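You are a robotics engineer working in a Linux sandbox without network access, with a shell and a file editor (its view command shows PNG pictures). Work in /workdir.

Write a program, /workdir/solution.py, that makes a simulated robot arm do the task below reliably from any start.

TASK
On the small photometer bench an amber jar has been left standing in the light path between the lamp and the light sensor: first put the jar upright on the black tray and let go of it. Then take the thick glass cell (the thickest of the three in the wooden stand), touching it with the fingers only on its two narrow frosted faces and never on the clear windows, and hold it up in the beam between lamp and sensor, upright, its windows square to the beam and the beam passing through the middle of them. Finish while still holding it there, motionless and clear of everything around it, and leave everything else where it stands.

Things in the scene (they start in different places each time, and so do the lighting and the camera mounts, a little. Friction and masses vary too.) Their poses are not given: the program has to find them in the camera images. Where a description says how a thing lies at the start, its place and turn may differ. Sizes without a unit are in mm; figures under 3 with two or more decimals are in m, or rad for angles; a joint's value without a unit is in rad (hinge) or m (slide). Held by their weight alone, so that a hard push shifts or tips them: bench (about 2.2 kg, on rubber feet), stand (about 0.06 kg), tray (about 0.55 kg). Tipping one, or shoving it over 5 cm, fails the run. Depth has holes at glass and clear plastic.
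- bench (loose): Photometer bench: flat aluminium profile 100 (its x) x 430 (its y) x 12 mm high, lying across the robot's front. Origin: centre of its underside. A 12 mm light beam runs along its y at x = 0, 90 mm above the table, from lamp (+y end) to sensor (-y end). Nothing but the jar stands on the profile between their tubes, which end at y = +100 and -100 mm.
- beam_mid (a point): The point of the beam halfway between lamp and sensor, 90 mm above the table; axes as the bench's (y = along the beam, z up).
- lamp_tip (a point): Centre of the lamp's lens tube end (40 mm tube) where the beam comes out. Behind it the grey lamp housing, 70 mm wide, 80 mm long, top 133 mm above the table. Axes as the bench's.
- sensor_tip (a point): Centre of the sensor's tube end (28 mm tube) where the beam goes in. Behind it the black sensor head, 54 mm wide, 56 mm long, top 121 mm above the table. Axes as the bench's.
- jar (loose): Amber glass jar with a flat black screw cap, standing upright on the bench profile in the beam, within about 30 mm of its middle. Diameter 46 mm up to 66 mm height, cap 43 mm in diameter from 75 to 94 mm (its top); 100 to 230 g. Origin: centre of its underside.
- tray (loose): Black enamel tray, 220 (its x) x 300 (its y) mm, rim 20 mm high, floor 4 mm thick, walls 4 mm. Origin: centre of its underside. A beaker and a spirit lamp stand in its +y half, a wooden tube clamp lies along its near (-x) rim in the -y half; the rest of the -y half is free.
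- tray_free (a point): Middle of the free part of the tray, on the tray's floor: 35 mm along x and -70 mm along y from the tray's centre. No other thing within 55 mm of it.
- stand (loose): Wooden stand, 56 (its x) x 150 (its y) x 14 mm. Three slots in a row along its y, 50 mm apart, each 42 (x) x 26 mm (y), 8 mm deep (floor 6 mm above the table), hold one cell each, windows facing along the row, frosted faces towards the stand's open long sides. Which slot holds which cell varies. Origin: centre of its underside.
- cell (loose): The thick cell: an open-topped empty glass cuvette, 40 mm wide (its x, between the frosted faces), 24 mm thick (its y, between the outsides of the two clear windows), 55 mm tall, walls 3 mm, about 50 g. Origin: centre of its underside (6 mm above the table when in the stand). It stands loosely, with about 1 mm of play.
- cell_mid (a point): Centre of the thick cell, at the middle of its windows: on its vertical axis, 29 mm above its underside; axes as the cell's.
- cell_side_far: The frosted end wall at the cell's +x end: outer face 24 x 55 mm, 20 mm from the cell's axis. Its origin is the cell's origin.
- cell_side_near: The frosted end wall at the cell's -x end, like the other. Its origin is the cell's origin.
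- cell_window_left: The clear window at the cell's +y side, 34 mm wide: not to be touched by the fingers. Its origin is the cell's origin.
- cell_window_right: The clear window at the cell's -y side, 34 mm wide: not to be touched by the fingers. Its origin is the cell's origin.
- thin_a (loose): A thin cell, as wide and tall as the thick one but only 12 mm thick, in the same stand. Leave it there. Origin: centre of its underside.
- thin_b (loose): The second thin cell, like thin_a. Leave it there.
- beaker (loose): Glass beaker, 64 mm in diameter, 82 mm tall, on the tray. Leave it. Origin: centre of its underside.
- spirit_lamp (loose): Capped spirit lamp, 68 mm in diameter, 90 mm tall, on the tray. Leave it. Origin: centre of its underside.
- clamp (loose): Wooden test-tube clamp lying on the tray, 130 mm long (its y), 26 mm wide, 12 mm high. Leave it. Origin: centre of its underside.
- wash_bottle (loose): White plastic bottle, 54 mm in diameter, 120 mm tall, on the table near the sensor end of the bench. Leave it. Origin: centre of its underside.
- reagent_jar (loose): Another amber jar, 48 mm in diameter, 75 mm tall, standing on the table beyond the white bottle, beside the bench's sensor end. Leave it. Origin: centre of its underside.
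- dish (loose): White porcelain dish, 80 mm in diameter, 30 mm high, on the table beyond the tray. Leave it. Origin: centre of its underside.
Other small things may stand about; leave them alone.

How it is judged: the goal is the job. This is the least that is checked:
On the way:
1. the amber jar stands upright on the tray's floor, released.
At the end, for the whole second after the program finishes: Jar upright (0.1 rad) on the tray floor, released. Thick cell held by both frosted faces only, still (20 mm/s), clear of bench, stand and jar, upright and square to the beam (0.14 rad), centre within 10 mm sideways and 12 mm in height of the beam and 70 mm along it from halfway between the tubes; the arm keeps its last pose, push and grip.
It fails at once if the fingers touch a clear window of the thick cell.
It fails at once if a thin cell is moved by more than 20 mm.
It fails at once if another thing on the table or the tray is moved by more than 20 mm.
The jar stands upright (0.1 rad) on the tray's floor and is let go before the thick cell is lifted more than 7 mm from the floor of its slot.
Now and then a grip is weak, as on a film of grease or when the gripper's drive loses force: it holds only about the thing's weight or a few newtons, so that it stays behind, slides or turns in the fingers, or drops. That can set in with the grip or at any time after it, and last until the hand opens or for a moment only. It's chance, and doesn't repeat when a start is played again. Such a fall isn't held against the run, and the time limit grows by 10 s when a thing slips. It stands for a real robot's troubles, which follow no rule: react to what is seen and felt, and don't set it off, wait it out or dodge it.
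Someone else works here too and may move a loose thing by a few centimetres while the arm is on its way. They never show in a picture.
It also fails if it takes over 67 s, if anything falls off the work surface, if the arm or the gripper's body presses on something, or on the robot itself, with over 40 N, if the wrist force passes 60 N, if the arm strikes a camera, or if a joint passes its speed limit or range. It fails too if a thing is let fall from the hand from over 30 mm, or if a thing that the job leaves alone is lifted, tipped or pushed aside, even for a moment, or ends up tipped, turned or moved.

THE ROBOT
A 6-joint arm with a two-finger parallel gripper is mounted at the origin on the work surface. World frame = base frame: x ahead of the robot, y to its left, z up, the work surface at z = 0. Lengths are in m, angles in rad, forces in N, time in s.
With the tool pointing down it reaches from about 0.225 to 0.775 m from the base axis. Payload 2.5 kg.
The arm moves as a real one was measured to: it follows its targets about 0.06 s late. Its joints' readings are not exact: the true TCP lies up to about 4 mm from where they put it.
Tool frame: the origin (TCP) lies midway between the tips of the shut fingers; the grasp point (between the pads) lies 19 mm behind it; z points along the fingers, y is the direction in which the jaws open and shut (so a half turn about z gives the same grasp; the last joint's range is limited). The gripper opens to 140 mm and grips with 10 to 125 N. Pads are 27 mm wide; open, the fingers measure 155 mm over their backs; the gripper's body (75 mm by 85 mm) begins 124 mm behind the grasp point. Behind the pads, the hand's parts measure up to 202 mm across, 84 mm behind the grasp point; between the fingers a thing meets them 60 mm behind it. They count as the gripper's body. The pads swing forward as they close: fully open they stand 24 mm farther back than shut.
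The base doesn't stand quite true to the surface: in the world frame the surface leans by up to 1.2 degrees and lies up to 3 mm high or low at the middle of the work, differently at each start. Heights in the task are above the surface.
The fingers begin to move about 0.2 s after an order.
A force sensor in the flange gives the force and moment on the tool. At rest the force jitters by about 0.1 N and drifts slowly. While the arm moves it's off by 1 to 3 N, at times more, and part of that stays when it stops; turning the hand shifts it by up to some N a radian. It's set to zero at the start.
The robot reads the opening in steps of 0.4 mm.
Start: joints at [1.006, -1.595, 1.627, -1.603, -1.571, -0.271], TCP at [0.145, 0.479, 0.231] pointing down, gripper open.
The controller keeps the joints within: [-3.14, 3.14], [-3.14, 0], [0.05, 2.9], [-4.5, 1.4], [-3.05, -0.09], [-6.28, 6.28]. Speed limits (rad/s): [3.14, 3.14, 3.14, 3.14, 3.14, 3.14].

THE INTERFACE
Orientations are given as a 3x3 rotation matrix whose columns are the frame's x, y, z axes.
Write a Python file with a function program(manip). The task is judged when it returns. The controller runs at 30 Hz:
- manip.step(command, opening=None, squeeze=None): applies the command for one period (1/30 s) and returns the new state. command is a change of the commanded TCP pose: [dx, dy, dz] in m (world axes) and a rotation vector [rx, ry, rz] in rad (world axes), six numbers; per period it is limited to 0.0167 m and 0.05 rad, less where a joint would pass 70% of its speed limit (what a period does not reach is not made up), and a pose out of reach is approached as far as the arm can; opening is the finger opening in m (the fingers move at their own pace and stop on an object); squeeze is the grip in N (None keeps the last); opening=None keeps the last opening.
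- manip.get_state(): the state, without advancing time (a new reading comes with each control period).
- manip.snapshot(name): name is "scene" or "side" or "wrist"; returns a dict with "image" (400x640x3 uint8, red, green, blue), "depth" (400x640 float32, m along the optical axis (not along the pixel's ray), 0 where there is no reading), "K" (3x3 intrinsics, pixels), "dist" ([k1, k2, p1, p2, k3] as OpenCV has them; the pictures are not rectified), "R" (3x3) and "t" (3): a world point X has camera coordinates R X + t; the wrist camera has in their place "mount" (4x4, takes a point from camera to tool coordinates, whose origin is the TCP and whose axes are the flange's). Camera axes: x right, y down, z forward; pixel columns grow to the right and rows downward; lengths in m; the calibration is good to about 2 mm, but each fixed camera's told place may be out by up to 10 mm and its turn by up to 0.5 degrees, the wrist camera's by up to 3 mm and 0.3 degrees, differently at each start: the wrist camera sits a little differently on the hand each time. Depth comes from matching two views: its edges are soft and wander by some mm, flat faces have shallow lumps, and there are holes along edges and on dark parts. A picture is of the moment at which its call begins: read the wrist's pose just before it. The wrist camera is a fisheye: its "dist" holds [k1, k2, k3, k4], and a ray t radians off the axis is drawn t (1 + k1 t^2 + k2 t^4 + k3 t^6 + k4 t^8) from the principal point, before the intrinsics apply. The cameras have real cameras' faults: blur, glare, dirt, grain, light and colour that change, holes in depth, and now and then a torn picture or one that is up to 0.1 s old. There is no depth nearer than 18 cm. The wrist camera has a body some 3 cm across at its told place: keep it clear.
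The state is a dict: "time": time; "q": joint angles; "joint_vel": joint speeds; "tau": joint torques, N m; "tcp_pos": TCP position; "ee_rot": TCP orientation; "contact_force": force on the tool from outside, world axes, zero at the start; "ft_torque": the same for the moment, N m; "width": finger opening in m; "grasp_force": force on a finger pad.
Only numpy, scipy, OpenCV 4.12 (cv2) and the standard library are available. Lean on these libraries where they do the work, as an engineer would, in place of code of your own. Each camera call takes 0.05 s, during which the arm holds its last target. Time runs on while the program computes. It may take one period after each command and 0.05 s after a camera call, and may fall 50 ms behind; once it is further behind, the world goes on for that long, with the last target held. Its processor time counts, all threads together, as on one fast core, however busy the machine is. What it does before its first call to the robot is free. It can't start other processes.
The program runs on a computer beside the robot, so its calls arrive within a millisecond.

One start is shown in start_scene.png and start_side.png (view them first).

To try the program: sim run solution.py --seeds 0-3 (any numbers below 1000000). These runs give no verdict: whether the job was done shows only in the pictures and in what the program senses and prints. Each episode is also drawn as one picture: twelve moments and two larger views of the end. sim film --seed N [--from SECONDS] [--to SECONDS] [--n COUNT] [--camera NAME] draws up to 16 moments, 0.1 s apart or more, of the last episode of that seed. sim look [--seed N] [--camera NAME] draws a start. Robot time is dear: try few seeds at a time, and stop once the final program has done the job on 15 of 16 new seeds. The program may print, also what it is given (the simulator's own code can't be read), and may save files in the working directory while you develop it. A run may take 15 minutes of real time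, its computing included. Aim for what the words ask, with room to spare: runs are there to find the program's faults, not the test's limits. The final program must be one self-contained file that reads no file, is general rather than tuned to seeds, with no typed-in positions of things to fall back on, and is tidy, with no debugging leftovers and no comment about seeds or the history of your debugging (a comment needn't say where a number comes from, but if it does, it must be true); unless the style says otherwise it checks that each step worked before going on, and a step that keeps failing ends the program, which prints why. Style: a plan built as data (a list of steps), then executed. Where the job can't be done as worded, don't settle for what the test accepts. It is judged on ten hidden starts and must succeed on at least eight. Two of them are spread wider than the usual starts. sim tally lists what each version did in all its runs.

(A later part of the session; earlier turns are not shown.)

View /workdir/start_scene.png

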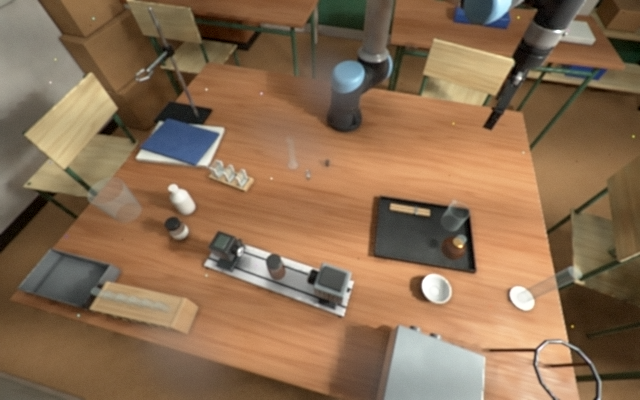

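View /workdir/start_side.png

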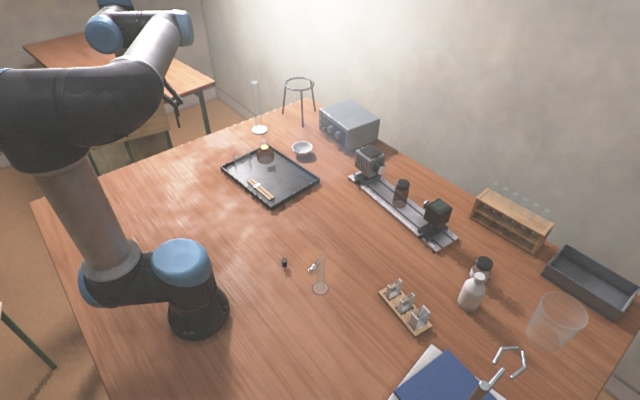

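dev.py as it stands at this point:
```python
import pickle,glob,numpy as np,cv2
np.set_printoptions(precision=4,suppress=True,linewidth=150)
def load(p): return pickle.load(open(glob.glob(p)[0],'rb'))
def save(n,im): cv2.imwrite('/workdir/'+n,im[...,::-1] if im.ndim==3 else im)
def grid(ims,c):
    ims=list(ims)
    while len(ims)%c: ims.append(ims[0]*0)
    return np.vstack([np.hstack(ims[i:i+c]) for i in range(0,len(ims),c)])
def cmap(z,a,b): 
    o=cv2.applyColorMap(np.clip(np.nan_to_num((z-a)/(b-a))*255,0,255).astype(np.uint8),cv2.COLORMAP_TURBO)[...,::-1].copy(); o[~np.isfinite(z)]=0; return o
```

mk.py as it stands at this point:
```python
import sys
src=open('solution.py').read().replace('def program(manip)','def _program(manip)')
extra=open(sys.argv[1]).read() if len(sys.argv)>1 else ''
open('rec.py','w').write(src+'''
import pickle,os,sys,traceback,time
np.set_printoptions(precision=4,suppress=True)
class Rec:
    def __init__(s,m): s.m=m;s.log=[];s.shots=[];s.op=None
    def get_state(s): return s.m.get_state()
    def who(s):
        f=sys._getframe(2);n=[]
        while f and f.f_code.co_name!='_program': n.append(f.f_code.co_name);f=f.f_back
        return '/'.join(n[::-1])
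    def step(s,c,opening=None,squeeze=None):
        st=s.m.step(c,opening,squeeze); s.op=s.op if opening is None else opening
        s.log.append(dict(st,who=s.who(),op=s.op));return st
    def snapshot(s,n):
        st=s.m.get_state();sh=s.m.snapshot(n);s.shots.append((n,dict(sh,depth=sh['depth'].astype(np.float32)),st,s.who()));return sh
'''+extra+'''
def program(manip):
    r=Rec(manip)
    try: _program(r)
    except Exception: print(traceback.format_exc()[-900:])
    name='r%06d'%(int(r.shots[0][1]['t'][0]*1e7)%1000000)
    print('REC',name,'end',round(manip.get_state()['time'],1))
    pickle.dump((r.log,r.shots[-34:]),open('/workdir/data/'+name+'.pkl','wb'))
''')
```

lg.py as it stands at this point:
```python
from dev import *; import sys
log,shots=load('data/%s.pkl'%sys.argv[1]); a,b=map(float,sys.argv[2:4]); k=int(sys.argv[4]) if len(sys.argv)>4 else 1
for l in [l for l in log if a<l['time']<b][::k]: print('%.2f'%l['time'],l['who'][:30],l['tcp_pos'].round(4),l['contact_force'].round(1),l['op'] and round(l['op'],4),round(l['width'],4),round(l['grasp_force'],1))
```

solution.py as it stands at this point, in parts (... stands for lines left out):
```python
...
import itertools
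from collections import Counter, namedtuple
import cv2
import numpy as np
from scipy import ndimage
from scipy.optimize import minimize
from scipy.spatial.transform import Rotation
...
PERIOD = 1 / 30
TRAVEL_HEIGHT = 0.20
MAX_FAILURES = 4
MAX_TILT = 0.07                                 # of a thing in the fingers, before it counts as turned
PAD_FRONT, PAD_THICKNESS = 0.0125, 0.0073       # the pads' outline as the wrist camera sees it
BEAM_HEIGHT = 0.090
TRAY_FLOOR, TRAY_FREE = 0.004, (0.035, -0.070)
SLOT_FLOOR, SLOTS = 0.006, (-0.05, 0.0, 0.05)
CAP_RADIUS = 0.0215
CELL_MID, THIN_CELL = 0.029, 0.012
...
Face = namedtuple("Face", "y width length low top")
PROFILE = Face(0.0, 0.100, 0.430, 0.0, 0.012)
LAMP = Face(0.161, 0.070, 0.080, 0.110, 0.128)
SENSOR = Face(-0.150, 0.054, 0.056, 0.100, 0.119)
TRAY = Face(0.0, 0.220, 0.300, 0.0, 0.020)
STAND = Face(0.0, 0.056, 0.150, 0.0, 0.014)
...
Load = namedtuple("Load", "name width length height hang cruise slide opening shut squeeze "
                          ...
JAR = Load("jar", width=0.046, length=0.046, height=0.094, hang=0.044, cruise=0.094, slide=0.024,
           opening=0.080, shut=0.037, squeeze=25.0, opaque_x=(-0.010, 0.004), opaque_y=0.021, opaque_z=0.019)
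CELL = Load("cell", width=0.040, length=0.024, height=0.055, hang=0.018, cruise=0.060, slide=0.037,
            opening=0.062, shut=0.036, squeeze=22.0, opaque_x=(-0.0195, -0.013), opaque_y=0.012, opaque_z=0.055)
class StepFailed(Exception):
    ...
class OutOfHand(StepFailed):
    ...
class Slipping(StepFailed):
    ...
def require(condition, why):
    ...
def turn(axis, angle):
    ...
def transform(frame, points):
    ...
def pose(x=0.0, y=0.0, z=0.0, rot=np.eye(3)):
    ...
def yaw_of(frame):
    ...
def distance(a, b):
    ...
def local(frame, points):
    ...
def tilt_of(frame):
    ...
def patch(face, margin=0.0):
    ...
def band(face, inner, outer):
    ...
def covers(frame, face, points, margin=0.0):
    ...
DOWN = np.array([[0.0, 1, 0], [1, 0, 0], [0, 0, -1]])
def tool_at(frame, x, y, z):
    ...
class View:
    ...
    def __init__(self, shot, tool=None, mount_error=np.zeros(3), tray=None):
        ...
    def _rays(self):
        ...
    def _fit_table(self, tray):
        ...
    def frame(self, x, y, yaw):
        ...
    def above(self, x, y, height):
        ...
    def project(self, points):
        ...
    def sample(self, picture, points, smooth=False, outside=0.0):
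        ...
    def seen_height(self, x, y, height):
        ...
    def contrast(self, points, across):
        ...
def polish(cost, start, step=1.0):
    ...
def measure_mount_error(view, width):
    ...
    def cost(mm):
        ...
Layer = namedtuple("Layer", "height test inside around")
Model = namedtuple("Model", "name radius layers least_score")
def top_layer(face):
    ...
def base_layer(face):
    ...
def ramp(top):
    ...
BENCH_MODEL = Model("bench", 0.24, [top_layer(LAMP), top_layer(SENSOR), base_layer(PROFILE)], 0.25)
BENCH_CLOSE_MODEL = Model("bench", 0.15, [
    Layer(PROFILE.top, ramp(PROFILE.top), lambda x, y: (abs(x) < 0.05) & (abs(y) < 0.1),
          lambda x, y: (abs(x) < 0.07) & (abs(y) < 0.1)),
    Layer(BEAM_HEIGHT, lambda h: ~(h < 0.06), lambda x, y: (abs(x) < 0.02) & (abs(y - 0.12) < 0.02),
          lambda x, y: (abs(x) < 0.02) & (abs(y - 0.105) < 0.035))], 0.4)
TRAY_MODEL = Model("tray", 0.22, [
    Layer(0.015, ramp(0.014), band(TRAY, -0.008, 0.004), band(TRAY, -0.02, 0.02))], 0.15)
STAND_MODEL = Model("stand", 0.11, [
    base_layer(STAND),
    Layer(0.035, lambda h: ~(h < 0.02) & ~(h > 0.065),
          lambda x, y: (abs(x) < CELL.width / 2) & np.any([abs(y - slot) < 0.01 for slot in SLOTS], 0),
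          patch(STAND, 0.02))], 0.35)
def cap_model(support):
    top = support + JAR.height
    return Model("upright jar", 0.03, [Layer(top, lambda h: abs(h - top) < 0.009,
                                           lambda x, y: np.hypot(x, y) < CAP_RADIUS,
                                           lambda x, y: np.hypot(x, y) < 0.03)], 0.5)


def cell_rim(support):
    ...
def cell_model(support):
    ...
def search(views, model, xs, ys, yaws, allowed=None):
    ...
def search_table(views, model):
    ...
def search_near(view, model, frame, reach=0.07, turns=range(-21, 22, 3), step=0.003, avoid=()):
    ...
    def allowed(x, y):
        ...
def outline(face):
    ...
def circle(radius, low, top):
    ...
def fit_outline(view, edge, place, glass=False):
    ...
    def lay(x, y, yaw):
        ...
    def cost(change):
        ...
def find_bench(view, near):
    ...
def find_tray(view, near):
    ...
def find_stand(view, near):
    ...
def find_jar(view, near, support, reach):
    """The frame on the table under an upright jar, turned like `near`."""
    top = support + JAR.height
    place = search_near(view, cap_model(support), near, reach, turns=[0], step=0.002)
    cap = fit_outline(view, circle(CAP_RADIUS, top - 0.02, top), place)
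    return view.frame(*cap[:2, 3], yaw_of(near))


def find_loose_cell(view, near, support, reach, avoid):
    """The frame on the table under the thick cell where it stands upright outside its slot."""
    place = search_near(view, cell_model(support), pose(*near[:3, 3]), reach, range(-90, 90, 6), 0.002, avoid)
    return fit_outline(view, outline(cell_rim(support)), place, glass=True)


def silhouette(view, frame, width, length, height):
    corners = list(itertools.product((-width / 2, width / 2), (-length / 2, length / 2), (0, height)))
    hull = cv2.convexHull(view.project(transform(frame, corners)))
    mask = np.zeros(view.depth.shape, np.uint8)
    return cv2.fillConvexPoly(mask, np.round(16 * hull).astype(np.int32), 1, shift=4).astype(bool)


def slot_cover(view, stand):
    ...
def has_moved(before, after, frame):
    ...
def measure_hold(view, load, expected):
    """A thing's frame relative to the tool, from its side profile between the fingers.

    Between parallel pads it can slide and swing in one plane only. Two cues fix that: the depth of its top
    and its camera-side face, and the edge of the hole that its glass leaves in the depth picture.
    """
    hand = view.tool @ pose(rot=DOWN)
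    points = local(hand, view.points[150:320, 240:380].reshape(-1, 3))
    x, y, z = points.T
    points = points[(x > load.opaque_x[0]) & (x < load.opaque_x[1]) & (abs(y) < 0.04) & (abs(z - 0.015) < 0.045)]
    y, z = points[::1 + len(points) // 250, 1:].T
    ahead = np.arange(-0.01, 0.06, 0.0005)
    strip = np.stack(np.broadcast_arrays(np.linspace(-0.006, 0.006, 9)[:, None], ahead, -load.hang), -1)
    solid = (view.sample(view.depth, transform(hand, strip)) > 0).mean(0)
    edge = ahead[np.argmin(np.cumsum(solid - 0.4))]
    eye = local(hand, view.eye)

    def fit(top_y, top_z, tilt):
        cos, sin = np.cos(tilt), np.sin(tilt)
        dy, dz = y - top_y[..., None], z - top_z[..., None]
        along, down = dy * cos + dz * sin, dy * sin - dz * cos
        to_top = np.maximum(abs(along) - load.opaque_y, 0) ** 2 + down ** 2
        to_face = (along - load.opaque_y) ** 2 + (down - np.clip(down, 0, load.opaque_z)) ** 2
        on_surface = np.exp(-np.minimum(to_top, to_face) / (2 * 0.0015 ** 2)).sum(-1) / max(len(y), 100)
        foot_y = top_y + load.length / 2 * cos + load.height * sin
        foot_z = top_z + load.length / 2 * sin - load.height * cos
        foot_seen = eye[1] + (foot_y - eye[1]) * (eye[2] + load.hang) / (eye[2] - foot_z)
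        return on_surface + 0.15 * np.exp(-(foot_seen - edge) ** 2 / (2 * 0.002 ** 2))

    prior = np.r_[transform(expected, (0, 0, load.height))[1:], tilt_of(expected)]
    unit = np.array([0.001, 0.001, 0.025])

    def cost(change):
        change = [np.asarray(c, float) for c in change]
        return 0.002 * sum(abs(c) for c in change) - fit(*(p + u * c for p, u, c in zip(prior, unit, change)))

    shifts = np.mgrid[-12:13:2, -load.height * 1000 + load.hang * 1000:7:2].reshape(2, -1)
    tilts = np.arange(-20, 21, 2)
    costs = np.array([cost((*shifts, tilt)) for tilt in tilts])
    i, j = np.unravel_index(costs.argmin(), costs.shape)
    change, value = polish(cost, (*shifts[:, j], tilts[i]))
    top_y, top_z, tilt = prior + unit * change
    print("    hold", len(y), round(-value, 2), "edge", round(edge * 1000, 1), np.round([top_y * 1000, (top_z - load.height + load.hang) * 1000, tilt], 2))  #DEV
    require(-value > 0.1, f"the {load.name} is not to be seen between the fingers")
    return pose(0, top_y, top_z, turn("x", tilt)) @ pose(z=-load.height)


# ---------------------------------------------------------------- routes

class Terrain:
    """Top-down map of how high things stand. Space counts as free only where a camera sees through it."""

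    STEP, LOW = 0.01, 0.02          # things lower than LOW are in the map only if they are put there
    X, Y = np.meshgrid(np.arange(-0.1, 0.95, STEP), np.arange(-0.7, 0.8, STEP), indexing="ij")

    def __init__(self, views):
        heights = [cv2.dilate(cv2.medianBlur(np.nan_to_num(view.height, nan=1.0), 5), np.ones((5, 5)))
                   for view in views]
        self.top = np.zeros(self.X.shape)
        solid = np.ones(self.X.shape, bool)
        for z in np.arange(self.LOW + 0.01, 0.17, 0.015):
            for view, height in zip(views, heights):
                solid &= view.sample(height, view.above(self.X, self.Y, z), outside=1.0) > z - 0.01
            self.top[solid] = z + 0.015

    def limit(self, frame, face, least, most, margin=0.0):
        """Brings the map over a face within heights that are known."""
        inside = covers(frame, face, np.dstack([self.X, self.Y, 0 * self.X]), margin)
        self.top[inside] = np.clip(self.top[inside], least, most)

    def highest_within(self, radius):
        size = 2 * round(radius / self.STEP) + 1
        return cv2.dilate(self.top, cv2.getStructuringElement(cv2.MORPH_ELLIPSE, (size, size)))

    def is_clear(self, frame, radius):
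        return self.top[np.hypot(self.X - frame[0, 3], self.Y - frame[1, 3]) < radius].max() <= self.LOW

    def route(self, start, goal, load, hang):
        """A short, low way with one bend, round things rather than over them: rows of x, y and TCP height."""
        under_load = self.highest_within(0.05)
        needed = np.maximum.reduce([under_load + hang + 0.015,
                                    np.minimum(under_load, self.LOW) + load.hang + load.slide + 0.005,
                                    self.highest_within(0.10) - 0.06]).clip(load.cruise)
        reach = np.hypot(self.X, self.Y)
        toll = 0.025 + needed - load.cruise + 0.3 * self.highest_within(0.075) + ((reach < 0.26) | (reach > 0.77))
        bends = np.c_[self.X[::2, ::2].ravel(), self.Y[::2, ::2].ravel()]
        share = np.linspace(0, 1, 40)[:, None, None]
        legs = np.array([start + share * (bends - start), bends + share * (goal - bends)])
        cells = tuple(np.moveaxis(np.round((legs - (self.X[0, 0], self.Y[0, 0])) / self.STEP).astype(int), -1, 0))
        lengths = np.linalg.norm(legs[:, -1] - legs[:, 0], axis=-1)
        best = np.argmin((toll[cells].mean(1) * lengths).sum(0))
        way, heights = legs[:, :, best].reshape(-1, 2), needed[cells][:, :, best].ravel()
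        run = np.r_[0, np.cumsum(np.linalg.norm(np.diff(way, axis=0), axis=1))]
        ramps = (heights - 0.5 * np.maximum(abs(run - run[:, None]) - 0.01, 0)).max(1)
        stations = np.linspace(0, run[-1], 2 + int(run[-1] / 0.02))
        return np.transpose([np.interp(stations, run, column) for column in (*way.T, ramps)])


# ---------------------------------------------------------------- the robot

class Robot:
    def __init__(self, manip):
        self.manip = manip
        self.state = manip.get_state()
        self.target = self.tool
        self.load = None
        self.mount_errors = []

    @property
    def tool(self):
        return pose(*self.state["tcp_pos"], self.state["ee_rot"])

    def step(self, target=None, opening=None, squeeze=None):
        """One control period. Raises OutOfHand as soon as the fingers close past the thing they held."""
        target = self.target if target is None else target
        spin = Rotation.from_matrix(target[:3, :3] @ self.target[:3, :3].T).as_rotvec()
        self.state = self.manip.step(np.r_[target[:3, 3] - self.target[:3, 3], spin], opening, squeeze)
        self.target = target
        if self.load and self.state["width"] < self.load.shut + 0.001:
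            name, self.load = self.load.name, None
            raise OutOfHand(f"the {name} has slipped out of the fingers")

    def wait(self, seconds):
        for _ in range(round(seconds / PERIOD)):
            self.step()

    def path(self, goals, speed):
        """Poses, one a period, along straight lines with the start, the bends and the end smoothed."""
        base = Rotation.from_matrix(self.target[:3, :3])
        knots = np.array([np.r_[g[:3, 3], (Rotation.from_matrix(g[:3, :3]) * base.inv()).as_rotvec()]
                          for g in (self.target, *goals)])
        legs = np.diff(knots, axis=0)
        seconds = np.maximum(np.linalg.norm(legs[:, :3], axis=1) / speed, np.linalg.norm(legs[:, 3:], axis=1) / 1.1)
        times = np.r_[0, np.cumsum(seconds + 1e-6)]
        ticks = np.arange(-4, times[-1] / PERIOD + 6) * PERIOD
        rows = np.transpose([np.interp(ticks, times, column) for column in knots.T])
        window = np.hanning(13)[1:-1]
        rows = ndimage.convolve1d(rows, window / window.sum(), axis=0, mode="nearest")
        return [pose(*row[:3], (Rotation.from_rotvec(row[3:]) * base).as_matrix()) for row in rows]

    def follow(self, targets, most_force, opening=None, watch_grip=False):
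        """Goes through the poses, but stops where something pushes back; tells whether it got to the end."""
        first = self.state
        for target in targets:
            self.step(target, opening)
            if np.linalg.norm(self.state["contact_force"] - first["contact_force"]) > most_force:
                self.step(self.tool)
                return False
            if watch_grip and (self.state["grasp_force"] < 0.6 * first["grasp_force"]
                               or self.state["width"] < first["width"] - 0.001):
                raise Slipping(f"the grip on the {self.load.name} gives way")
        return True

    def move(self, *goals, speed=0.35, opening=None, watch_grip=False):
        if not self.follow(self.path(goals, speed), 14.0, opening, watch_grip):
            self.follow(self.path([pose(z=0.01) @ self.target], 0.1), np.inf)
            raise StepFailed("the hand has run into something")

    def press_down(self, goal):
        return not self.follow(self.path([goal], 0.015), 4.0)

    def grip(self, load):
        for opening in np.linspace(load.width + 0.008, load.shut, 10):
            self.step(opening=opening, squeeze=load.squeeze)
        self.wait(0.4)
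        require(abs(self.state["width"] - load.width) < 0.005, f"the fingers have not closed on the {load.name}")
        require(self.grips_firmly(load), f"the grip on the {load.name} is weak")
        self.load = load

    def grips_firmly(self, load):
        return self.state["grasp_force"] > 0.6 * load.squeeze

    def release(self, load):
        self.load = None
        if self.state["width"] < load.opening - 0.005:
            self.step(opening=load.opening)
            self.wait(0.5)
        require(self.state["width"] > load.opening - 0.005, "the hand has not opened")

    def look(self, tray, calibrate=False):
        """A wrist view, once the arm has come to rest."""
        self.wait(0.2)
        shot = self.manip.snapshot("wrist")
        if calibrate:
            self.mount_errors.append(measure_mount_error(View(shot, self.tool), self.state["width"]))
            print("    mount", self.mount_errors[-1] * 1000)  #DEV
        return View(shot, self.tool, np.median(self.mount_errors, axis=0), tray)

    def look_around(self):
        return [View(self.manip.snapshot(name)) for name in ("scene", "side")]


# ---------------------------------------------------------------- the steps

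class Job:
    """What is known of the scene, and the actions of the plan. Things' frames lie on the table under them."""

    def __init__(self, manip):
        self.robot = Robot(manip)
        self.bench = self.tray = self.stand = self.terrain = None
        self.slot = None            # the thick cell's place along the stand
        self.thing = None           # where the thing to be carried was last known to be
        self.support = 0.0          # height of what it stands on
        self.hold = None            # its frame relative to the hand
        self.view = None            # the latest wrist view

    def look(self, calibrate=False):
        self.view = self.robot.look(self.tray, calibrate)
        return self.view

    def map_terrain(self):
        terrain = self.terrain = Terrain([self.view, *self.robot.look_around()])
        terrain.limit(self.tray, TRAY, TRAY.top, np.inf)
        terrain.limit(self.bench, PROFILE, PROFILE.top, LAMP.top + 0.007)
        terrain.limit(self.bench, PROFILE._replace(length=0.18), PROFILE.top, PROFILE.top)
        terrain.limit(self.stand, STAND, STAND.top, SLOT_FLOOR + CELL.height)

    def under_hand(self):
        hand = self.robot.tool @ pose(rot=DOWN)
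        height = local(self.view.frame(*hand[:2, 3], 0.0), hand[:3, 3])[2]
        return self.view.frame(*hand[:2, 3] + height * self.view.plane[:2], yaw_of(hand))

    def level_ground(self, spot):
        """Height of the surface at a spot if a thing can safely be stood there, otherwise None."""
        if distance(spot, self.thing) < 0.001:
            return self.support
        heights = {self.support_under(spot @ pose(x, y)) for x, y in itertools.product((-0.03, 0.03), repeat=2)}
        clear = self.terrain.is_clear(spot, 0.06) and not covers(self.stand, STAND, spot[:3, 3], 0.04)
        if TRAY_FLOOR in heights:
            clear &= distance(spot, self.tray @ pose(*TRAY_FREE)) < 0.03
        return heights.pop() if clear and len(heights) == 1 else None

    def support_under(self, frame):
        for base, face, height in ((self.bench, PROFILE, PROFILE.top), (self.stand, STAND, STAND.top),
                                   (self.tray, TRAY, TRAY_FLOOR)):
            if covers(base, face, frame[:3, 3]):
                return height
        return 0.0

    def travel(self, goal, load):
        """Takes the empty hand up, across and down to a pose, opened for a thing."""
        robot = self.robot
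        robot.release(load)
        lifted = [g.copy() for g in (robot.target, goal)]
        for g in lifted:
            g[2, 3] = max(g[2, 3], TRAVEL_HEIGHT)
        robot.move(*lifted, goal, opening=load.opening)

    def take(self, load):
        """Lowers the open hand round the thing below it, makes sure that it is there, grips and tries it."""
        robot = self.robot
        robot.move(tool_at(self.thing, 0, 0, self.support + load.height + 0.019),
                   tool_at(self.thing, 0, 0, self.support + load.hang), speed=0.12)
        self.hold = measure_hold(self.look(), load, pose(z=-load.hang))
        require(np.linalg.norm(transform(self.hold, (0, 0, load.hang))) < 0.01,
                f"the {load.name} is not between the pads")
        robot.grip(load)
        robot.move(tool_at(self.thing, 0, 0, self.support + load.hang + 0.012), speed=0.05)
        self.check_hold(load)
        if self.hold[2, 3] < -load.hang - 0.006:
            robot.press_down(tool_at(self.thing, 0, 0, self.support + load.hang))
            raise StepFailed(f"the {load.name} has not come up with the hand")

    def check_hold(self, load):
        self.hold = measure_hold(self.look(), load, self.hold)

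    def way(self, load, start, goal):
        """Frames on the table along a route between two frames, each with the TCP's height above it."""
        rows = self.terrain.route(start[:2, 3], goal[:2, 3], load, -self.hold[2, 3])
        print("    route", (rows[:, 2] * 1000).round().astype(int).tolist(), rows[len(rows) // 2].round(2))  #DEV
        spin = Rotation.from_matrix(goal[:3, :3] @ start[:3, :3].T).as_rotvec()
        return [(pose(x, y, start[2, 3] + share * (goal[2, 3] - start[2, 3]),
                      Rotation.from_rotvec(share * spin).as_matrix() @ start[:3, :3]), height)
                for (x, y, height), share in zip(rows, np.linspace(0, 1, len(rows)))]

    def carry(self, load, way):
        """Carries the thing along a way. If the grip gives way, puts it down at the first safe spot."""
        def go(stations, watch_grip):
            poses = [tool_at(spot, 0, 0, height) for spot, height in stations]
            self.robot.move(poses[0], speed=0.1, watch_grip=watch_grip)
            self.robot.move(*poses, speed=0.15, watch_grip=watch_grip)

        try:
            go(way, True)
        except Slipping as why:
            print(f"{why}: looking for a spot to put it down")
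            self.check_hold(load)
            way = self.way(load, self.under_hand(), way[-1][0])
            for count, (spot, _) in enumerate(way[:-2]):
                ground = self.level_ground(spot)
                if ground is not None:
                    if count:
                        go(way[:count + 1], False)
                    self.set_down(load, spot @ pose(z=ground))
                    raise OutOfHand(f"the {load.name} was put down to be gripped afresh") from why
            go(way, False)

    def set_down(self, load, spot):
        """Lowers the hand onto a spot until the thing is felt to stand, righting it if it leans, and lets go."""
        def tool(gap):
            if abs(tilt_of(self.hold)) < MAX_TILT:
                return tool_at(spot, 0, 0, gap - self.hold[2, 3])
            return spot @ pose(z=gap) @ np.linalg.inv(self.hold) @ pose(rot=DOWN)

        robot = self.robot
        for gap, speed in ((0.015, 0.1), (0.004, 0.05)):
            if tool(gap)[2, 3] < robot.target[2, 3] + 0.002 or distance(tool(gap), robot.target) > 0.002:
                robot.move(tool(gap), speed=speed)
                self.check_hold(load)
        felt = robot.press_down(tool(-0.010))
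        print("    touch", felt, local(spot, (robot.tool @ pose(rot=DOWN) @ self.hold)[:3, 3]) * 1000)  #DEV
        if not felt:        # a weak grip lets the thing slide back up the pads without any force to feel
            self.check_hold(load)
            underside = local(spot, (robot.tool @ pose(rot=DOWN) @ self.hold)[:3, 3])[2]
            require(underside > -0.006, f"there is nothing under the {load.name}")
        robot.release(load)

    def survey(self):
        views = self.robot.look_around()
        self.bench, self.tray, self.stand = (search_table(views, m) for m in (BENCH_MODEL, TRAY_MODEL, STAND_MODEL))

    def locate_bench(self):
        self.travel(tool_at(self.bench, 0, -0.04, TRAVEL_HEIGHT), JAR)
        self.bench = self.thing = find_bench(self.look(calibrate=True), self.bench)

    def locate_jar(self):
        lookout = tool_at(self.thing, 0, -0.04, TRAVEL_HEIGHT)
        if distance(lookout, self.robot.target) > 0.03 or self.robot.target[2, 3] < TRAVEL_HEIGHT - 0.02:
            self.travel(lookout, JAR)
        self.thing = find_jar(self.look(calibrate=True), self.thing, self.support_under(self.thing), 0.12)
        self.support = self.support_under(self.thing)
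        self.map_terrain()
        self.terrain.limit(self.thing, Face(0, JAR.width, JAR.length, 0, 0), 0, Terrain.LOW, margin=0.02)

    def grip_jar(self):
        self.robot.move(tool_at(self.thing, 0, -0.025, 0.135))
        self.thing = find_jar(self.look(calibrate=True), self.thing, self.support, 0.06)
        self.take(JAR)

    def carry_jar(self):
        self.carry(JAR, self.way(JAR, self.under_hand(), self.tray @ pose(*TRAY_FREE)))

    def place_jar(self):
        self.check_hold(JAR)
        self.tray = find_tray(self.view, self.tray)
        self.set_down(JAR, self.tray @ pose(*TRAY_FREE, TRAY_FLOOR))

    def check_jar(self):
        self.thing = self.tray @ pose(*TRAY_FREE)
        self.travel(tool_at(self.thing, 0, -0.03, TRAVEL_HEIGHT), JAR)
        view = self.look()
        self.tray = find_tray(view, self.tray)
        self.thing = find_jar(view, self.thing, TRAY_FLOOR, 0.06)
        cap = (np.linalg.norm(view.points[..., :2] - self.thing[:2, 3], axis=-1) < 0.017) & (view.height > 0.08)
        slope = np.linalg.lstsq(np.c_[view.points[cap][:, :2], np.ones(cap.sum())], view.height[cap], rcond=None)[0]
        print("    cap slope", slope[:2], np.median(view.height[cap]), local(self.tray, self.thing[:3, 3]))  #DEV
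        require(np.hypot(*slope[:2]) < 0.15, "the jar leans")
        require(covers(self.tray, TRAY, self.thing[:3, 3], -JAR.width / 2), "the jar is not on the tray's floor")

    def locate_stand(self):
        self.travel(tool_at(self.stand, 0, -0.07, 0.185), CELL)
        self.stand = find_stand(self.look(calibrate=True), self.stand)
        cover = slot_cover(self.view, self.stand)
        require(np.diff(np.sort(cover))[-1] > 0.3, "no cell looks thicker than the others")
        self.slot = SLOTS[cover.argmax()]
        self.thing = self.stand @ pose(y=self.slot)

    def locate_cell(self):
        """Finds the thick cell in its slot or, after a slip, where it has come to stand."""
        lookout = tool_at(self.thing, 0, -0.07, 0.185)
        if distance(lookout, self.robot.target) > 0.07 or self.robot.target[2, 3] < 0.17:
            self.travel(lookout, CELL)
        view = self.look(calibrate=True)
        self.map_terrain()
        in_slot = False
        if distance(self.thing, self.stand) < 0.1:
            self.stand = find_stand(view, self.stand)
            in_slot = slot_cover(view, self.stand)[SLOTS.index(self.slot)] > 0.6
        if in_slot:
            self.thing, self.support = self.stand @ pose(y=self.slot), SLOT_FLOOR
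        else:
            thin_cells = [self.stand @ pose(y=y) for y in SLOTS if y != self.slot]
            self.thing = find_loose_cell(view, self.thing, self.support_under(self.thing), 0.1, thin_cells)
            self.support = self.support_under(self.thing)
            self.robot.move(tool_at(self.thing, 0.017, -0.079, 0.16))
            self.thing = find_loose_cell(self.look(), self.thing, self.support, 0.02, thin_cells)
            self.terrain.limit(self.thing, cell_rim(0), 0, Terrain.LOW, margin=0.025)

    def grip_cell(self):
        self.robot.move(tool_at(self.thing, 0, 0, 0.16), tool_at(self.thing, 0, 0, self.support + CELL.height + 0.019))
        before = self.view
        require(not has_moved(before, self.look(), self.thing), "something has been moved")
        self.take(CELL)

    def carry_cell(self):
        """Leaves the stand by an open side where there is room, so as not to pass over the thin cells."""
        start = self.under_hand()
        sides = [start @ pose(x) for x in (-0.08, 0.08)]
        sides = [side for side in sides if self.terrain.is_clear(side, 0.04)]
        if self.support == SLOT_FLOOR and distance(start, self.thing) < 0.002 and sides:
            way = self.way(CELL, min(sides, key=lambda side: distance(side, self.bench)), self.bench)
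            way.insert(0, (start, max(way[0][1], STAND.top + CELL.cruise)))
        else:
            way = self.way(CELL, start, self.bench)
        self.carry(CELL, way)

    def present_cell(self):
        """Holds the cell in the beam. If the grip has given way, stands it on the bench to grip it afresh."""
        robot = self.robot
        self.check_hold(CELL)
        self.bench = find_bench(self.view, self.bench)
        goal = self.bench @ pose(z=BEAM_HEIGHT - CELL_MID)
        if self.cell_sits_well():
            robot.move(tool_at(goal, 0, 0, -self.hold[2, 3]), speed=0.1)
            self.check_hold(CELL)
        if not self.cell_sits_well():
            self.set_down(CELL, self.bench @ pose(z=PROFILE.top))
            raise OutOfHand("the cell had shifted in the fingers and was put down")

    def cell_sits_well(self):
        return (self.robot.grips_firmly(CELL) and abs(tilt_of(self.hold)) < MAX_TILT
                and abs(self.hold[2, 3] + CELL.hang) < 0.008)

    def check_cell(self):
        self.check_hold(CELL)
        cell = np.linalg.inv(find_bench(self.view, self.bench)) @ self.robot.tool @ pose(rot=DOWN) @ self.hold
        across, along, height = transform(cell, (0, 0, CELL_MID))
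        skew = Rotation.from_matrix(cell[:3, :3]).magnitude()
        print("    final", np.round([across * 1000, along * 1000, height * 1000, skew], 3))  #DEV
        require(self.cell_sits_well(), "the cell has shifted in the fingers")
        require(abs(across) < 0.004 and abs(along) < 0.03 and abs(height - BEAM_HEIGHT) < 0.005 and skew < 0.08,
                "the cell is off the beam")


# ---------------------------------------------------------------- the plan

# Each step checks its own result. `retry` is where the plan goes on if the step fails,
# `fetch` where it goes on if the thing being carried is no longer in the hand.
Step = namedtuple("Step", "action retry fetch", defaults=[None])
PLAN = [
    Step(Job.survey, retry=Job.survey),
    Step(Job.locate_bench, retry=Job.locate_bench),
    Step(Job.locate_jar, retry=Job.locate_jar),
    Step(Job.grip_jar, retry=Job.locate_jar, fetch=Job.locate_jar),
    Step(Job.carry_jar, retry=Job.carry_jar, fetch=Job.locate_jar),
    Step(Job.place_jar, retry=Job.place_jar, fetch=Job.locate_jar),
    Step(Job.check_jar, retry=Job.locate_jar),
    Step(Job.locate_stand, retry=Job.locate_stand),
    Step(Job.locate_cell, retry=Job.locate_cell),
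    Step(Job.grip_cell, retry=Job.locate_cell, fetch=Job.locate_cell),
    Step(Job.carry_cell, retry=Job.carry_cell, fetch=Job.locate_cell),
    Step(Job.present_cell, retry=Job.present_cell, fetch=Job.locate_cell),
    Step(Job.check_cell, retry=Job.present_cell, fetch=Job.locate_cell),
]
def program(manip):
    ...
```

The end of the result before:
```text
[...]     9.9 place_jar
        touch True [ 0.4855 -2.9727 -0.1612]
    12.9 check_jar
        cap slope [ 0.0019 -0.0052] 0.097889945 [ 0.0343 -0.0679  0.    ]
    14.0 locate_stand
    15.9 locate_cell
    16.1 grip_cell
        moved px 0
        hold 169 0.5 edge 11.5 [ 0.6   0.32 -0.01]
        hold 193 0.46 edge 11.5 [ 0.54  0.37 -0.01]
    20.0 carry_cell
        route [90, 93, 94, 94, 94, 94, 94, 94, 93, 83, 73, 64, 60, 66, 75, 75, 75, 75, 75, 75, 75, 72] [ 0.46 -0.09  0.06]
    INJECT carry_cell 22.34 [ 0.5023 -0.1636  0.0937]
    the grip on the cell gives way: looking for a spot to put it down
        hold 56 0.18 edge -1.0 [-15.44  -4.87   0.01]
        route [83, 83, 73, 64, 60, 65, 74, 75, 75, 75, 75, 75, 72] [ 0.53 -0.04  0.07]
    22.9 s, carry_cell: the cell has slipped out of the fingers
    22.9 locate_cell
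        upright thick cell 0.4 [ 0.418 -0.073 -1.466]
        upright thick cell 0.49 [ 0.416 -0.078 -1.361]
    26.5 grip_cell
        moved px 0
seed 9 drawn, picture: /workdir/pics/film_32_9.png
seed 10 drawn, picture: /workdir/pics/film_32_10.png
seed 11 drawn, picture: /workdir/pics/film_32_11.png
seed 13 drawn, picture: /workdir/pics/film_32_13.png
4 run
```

```bash
cd /workdir; sim film --seed 13 --from 22.3 --to 23.4 --n 12 --camera wrist; sim film --seed 10 --from 23.6 --to 29.6 --n 16 --camera wrist; ls pics
```

View /workdir/pics/film_32_13.png

View /workdir/pics/film_32_10.png

```text
picture: /workdir/pics/part_3_13.png
picture: /workdir/pics/part_4_10.png
film_12_0.png
film_12_2.png
film_12_6.png
film_12_7.png
film_16_0.png
film_16_1.png
film_16_2.png
film_16_3.png
film_20_4.png
film_20_5.png
film_20_6.png
film_20_7.png
film_24_10.png
film_24_11.png
film_24_8.png
film_24_9.png
film_28_10.png
film_28_11.png
film_28_12.png
film_28_9.png
film_32_10.png
film_32_11.png
film_32_13.png
film_32_9.png
part_0_9.png
part_1_11.png
part_2_10.png
part_3_13.png
part_4_10.png
```

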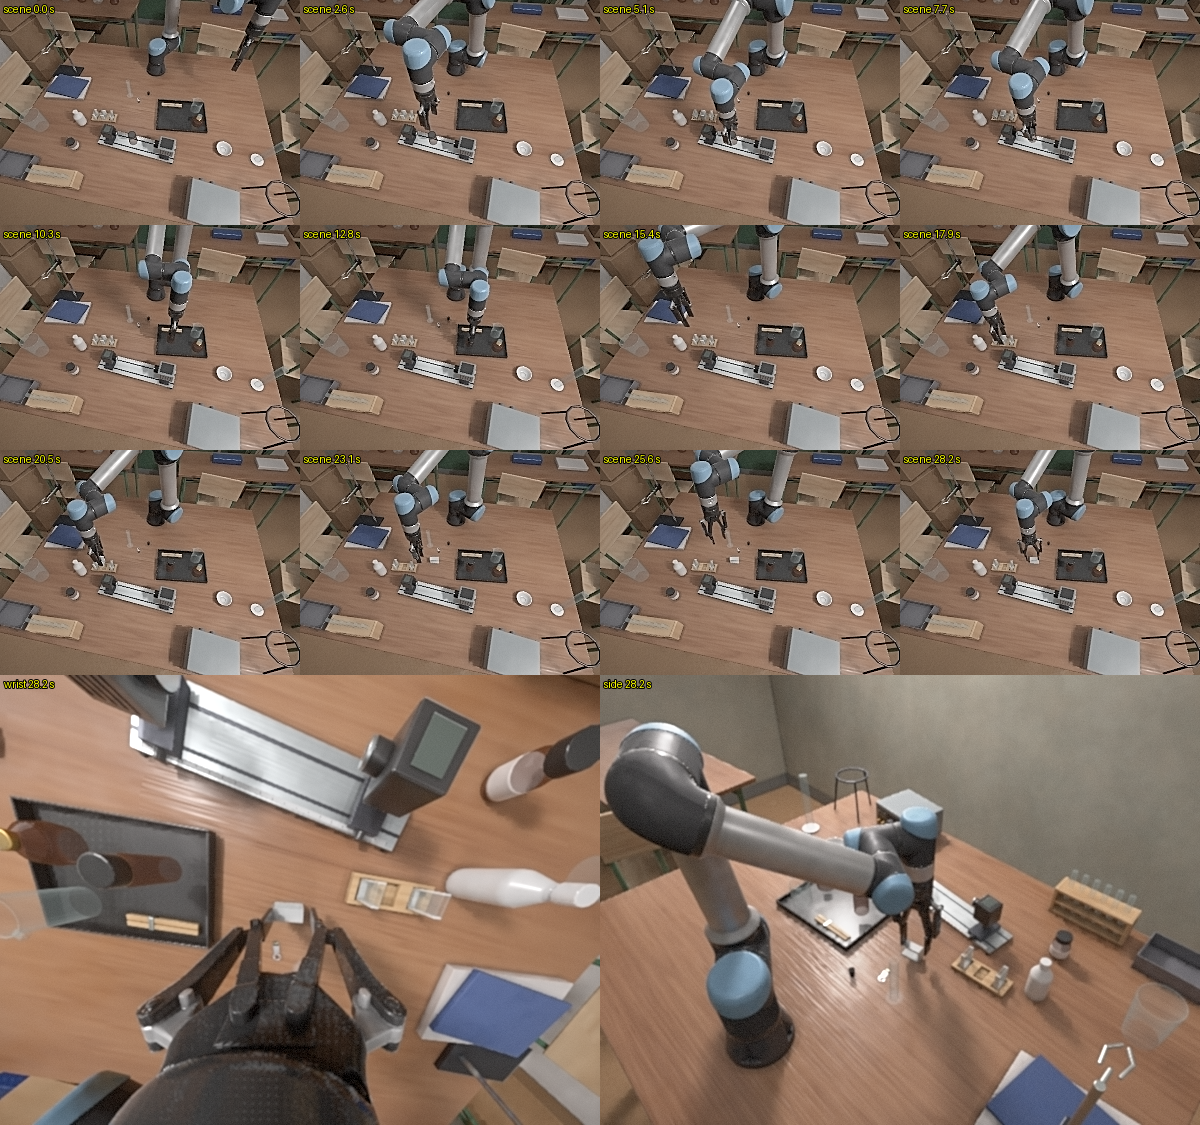

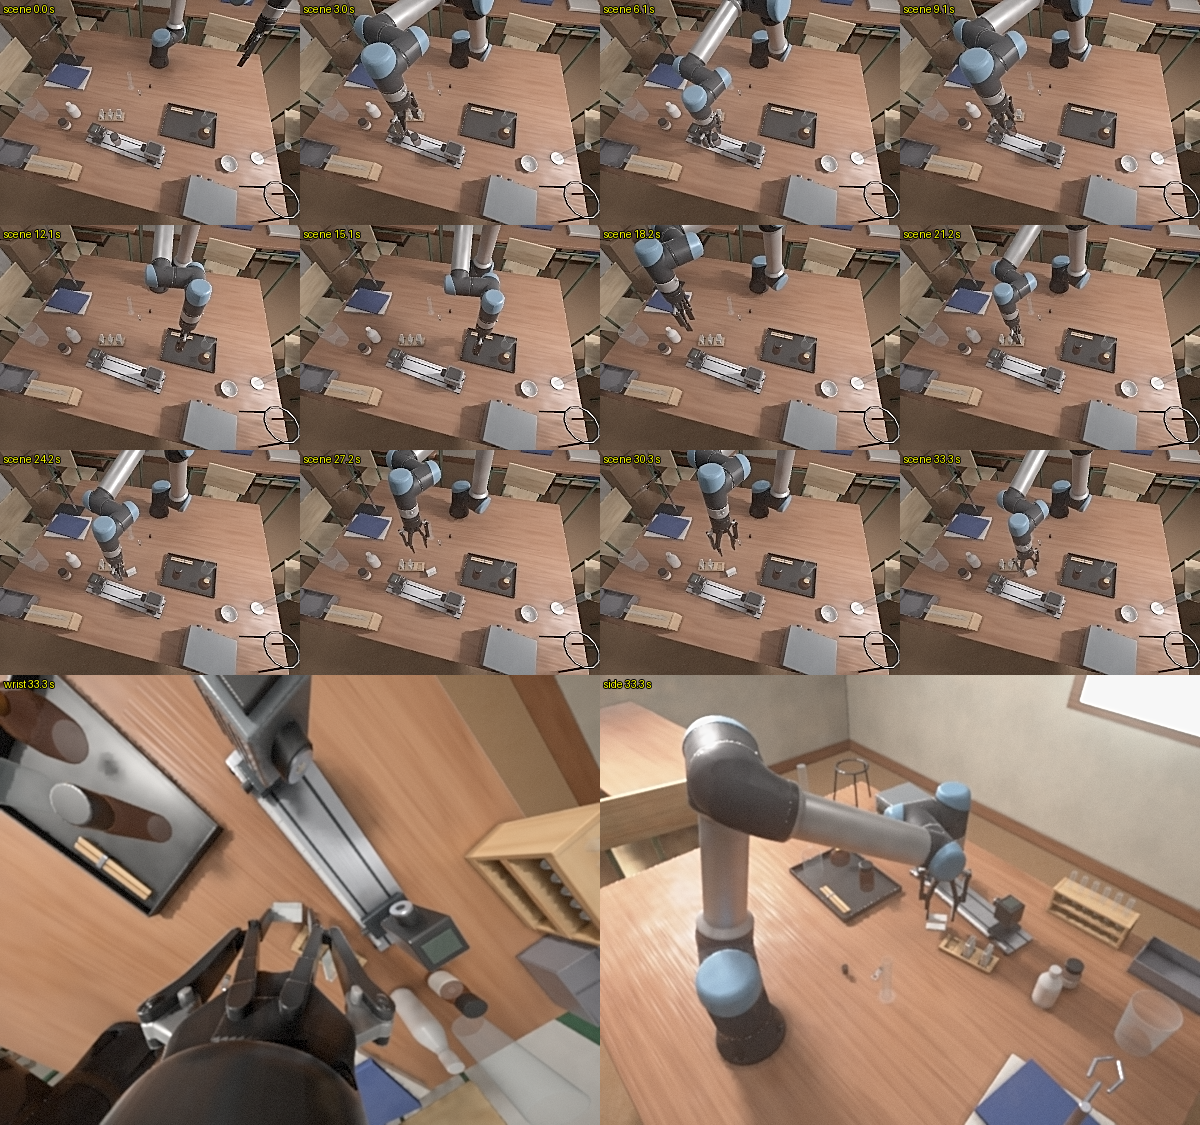

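```bash
cd /workdir; python3 - <<'E'
s=open('solution.py').read()
def rep(a,b):
    global s
    assert s.count(a)==1,(s.count(a),a); s=s.replace(a,b)
def cut(a,b,new):
    global s
    i=s.index(a);j=s.index(b,i); s=s[:i]+new+s[j:]
rep('''def silhouette(''','''def cell_stands_upright(view, frame, support):
    """Whether the frosted walls reach their full height, with the cell's open mouth between them."""
    x, y, z = np.moveaxis(local(frame @ pose(z=support), view.points), -1, 0)
    walls = (abs(abs(x) - 0.0185) < 0.004) & (abs(y) < 0.014) & (abs(z - CELL.height) < 0.005)
    lid = (abs(x) < 0.01) & (abs(y) < 0.01) & (z > 0.02) & (z < CELL.height + 0.01)
    print("    walls", walls.sum(), lid.sum())  #DEV
    return walls.sum() >= 15 and lid.sum() < 40


def silhouette(''')
rep('''self.support, 0.02, thin_cells)
''','''self.support, 0.02, thin_cells)
            require(cell_stands_upright(self.view, self.thing, self.support), "the thick cell has fallen over")
''')
rep('''round things rather than over them: rows of x, y and TCP height."""''','''round things rather than over them.

        Returns rows of x, y and TCP height, and the way's cost.
        """''')
rep('''        best = np.argmin((toll[cells].mean(1) * lengths).sum(0))
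''','''        costs = (toll[cells].mean(1) * lengths).sum(0)
        best = costs.argmin()
''')
rep("for column in (*way.T, ramps)])","for column in (*way.T, ramps)]), costs[best]")
rep("rows = self.terrain.route(start[:2, 3], goal[:2, 3], load,","rows, _ = self.terrain.route(start, goal, load,")
rep("        bends = np.c_[","        start, goal = start[:2, 3], goal[:2, 3]\n        bends = np.c_[")
rep('''            way = self.way(CELL, min(sides, key=lambda side: distance(side, self.bench)), self.bench)
''','''            side = min(sides, key=lambda side: self.terrain.route(side, self.bench, CELL, CELL.hang)[1])
            way = self.way(CELL, side, self.bench)
''')
open('solution.py','w').write(s)
E
python3 - <<'E'
from dev import *; import solution as S
for n in ['r777407','r065049']:
    log,shots=load('data/%s.pkl'%n)
    nm,sh,st,who=[s for s in shots if s[0]=='wrist' and s[3].startswith('locate_cell')][-1]
    T=S.pose(*st['tcp_pos'],st['ee_rot']);v=S.View(sh,T);sup=0 if n=='r777407' else .012
    f=S.find_loose_cell(v,T@S.pose(.079,.017,0),sup,.03,[]);print(S.cell_stands_upright(v,f,sup))
E
rm data/r[0-9]*.pkl; python3 mk.py; sim run rec.py --seeds 20-27 > out.txt; cat > sm.sh <<'E'
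grep -E "^seed [0-9]+:|peaks|route|final|Done|Giving|REC| s, |gives way|slid|Error|cover|moved px [1-9]" ${1:-out.txt} | sed 's/(forces smoothed.*limit)//' | cut -c1-210
E
sh sm.sh
```

```text
    upright thick cell 0.47 [ 0.347 -0.008 -0.524]
    fit 1.16 [ 345.6   -8.  -480. ]
    walls 60 0
True
    upright thick cell 0.37 [ 0.577  0.177 -0.314]
    fit 1.02 [573.6 175.1 -82.8]
    walls 73 0
True
seed 20: ran (27.96 s, 0.44 s of it while the program computed)
  peaks : {'wrist_N': 14.73, 'joint_speed': 0.34}
        route [94, 94, 94, 94, 94, 94, 94, 94, 94, 94, 94, 94, 94, 94, 94, 94, 94, 94, 94, 94, 94, 94] [0.39 0.05 0.09]
        cover [0.08 1.   0.  ]
        cover [0.04 1.   0.01]
        route [86, 96, 105, 105, 105, 105, 105, 105, 99, 89, 80, 75, 75, 75, 75, 75, 75] [ 0.41 -0.16  0.1 ]
        final [-0.923  5.194 90.055  0.021]
    Done: the jar is on the tray and the thick cell is held in the beam.
    REC r367559 end 26.6
seed 21: ran (28.57 s, 0.52 s of it while the program computed)
  peaks : {'wrist_N': 7.23, 'joint_speed': 0.28}
        route [119, 119, 119, 119, 118, 109, 99, 94, 94, 94, 94, 94, 94, 94] [0.52 0.2  0.09]
        cover [0.09 0.   1.  ]
        cover [0.04 0.   1.  ]
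        route [93, 93, 87, 78, 68, 60, 60, 60, 60, 60, 60, 60, 60, 60, 60, 60, 60, 60, 60, 60, 61, 69, 72, 72, 72, 72, 72, 72] [0.42 0.03 0.06]
        final [-0.728  4.14  89.881  0.02 ]
    Done: the jar is on the tray and the thick cell is held in the beam.
    REC r170986 end 27.2
seed 22: ran (28.01 s, 0.39 s of it while the program computed)
  peaks : {'wrist_N': 10.64, 'joint_speed': 0.32}
        route [94, 94, 94, 94, 94, 94, 94, 94, 94, 94, 94, 94, 94, 94, 94, 94, 94, 94, 94, 94, 94, 94, 94, 94] [0.5  0.1  0.09]
        cover [0.   0.99 0.  ]
        cover [0. 1. 0.]
        route [60, 60, 60, 60, 60, 60, 60, 60, 64, 72, 72, 72, 75, 75, 75, 72] [ 0.55 -0.12  0.06]
        final [-1.119  2.694 89.785  0.028]
    Done: the jar is on the tray and the thick cell is held in the beam.
    REC r921601 end 26.6
seed 23: ran (28.22 s, 0.47 s of it while the program computed)
  peaks : {'wrist_N': 11.44, 'joint_speed': 0.31}
        route [94, 94, 94, 94, 94, 94, 94, 94, 94, 94, 94, 94, 94, 94, 94, 94, 94] [0.46 0.15 0.09]
        cover [0.   0.   0.94]
        cover [0.   0.02 0.9 ]
        route [94, 89, 80, 70, 60, 60, 60, 60, 60, 60, 60, 60, 60, 60, 60, 67, 75, 75, 75, 75, 75, 75, 75] [ 0.4  -0.03  0.06]
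        final [-0.261 -9.81  89.696  0.018]
    Done: the jar is on the tray and the thick cell is held in the beam.
    REC r875942 end 26.9
seed 24: ran (28.25 s, 0.47 s of it while the program computed)
  peaks : {'wrist_N': 8.38, 'joint_speed': 0.29}
        route [94, 94, 94, 94, 94, 94, 94, 94, 94, 94, 94, 94, 94, 94, 94, 94, 94, 94, 94, 94, 94, 94, 94] [0.53 0.19 0.09]
        cover [0.01 0.   0.96]
        cover [0.   0.   0.93]
        route [75, 75, 75, 75, 75, 67, 60, 60, 60, 60, 66, 72, 75, 75, 75, 75, 72, 72] [ 0.56 -0.01  0.06]
        final [-0.238  6.987 89.883  0.02 ]
    Done: the jar is on the tray and the thick cell is held in the beam.
    REC r726010 end 26.9
seed 25: ran (27.69 s, 0.41 s of it while the program computed)
  peaks : {'wrist_N': 10.71, 'joint_speed': 0.31}
        route [94, 94, 94, 94, 94, 94, 94, 94, 94, 94, 94, 94, 94, 94, 94, 94, 94, 94, 94, 94, 94, 94, 94, 94, 94, 94, 94, 94, 94, 94] [0.45 0.05 0.09]
        cover [0.9  0.   0.02]
        cover [0.89 0.   0.01]
        route [60, 60, 66, 72, 72, 72, 75, 72, 72, 72] [ 0.55 -0.16  0.07]
        final [ 0.13   7.257 90.052  0.024]
    Done: the jar is on the tray and the thick cell is held in the beam.
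    REC r021130 end 26.3
seed 26: ran (27.37 s, 0.42 s of it while the program computed)
  peaks : {'wrist_N': 9.99, 'joint_speed': 0.31}
        route [94, 94, 94, 94, 94, 94, 94, 94, 94, 94, 94, 94, 94, 94, 94, 94, 94, 94, 94, 94] [0.49 0.18 0.09]
        cover [0.01 1.   0.01]
        cover [0.   0.97 0.  ]
        route [70, 74, 69, 60, 60, 60, 60, 60, 60, 61, 71, 75, 75, 75, 75, 75, 75, 75] [ 0.54 -0.03  0.06]
        final [-0.272  2.114 89.674  0.015]
    Done: the jar is on the tray and the thick cell is held in the beam.
    REC r733729 end 26.0
seed 27: ran (25.47 s, 0.38 s of it while the program computed)
  peaks : {'wrist_N': 10.26, 'joint_speed': 0.31}
        route [94, 94, 94, 94, 94, 94, 94, 94, 94, 94, 94, 94, 94, 94, 94] [0.53 0.1  0.09]
        cover [0. 0. 1.]
        cover [0. 0. 1.]
        route [73, 75, 75, 75, 75, 75, 67, 75, 75, 75, 75, 75, 75, 75] [0.54 0.03 0.07]
        final [-0.76   3.835 90.078  0.032]
    Done: the jar is on the tray and the thick cell is held in the beam.
    REC r903063 end 24.1
```

```bash
cd /workdir; cat > mg.py <<'E'
import re,sys,numpy as np,collections
txt=''.join(open(f).read() for f in sys.argv[1:]); mins=collections.defaultdict(list)
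for ep in re.split(r'(?m)^(?=seed \d+:)',txt)[1:]:
    step='';seen=collections.defaultdict(list);last=''
    for l in ep.split('\n'):
        m=re.match(r'\s+[\d.]+ (\w+)$',l)
        if m: step=m[1]
        m=re.match(r'\s+(bench|tray|stand|upright jar) ([\d.]+) \[(.*)\]',l)
        if m:
            last=m[1];mins[step,last].append(float(m[2]))
            if not(step=='check_jar' and last=='upright jar'): seen[last].append((step,np.array(m[3].split(),float)))
        m=re.match(r'\s+fit ([\d.]+)',l)
        if m: mins[step,last+' fit'].append(float(m[1]))
        m=re.match(r'\s+hold \d+ ([\d.]+) edge \S+ \[(.*)\]',l)
        if m: mins[step,'hold'].append(float(m[1]));mins[step,'tilt'].append(float(m[2].split()[2]));mins[step,'y'].append(float(m[2].split()[0]));mins[step,'z'].append(float(m[2].split()[1]))
    for k,v in seen.items():
        for (s0,a),(s1,b) in zip(v,v[1:]):
            if np.hypot(*(a-b)[:2])>.016: print(ep[:8],k,s0,s1,(b-a).round(3))
for k,v in mins.items(): print(k,min(v),max(v))
E
python3 mg.py out.txt; cp out.txt out_a.txt
cat > x_end.py <<'E'
_p0=_program
def _program(r):
    _p0(r); r.snapshot('scene'); r.snapshot('side')
E
python3 mk.py x_end.py; sim run rec.py --seeds 28-35 > out_b.txt; sh sm.sh out_b.txt | grep -v -E "route|cover"; python3 mg.py out_b.txt | grep seed
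```

```text
seed 23: stand survey locate_stand [0.015 0.006 0.   ]
('survey', 'bench') 0.45 0.67
('survey', 'tray') 0.24 0.38
('survey', 'stand') 0.59 0.69
('locate_bench', 'bench') 0.87 0.88
('locate_bench', 'bench fit') 0.82 0.98
('locate_jar', 'upright jar') 0.77 0.92
('locate_jar', 'upright jar fit') 0.91 1.18
('grip_jar', 'upright jar') 0.73 0.95
('grip_jar', 'upright jar fit') 1.05 1.29
('grip_jar', 'hold') 1.06 1.08
('grip_jar', 'tilt') -0.01 -0.0
('grip_jar', 'y') -2.48 -0.7
('grip_jar', 'z') -1.06 1.17
('place_jar', 'hold') 1.06 1.08
('place_jar', 'tilt') -0.02 0.0
('place_jar', 'y') -2.26 -0.7
('place_jar', 'z') -0.97 0.92
('place_jar', 'tray') 0.33 0.37
('check_jar', 'tray') 0.41 0.48
('check_jar', 'upright jar') 0.74 0.93
('check_jar', 'upright jar fit') 0.75 0.87
('locate_stand', 'stand') 0.73 0.78
('locate_stand', 'stand fit') 0.96 1.15
('locate_cell', 'stand') 0.73 0.78
('locate_cell', 'stand fit') 0.94 1.16
('grip_cell', 'hold') 0.44 0.51
('grip_cell', 'tilt') -0.03 0.0
('grip_cell', 'y') 0.12 2.34
('grip_cell', 'z') -0.97 1.14
('present_cell', 'hold') 0.57 0.74
('present_cell', 'tilt') -0.03 -0.0
('present_cell', 'y') -0.27 2.12
('present_cell', 'z') -0.8 1.05
('present_cell', 'bench') 0.75 0.78
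('present_cell', 'bench fit') 0.64 0.78
('check_cell', 'hold') 0.55 0.7
('check_cell', 'tilt') -0.03 0.02
('check_cell', 'y') -0.3 2.48
('check_cell', 'z') -0.64 1.04
('check_cell', 'bench') 0.74 0.78
('check_cell', 'bench fit') 0.72 0.83
seed 28: ran (28.42 s, 0.34 s of it while the program computed)
  peaks : {'wrist_N': 10.7, 'joint_speed': 0.3}
        final [-0.696  4.624 89.503  0.009]
    Done: the jar is on the tray and the thick cell is held in the beam.
    REC r368327 end 27.1
seed 29: ran (27.39 s, 0.31 s of it while the program computed)
  peaks : {'wrist_N': 8.44, 'joint_speed': 0.31}
        final [ 0.347  2.143 89.672  0.019]
    Done: the jar is on the tray and the thick cell is held in the beam.
    REC r007717 end 26.1
seed 30: ran (26.83 s, 0.35 s of it while the program computed)
  peaks : {'wrist_N': 8.61, 'joint_speed': 0.33}
        final [ 0.72   1.381 90.127  0.023]
    Done: the jar is on the tray and the thick cell is held in the beam.
    REC r410474 end 25.5
seed 31: ran (28.49 s, 0.31 s of it while the program computed)
  peaks : {'wrist_N': 7.84, 'joint_speed': 0.34}
        moved px 16
        final [-0.359  5.627 89.579  0.023]
    Done: the jar is on the tray and the thick cell is held in the beam.
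    REC r501594 end 27.2
seed 32: ran (29.4 s, 0.45 s of it while the program computed)
  peaks : {'wrist_N': 10.74, 'joint_speed': 0.29}
        final [ 0.141  5.089 89.901  0.008]
    Done: the jar is on the tray and the thick cell is held in the beam.
    REC r620654 end 28.1
seed 33: ran (27.73 s, 0.35 s of it while the program computed)
  peaks : {'wrist_N': 9.73, 'joint_speed': 0.3}
        final [-0.953  6.869 89.547  0.031]
    Done: the jar is on the tray and the thick cell is held in the beam.
    REC r864797 end 26.4
seed 34: ran (27.85 s, 0.43 s of it while the program computed)
  peaks : {'wrist_N': 14.06, 'joint_speed': 0.31}
        final [ 0.754  2.988 90.144  0.018]
    Done: the jar is on the tray and the thick cell is held in the beam.
    REC r710808 end 26.6
seed 35: ran (32.55 s, 0.38 s of it while the program computed)
  peaks : {'wrist_N': 10.58, 'joint_speed': 0.33}
    19.3 s, grip_cell: the grip on the cell is weak
        final [-0.053 -8.754 89.753  0.007]
    Done: the jar is on the tray and the thick cell is held in the beam.
    REC r532703 end 31.2
seed 29: stand survey locate_stand [-0.015 -0.006 -0.104]
```

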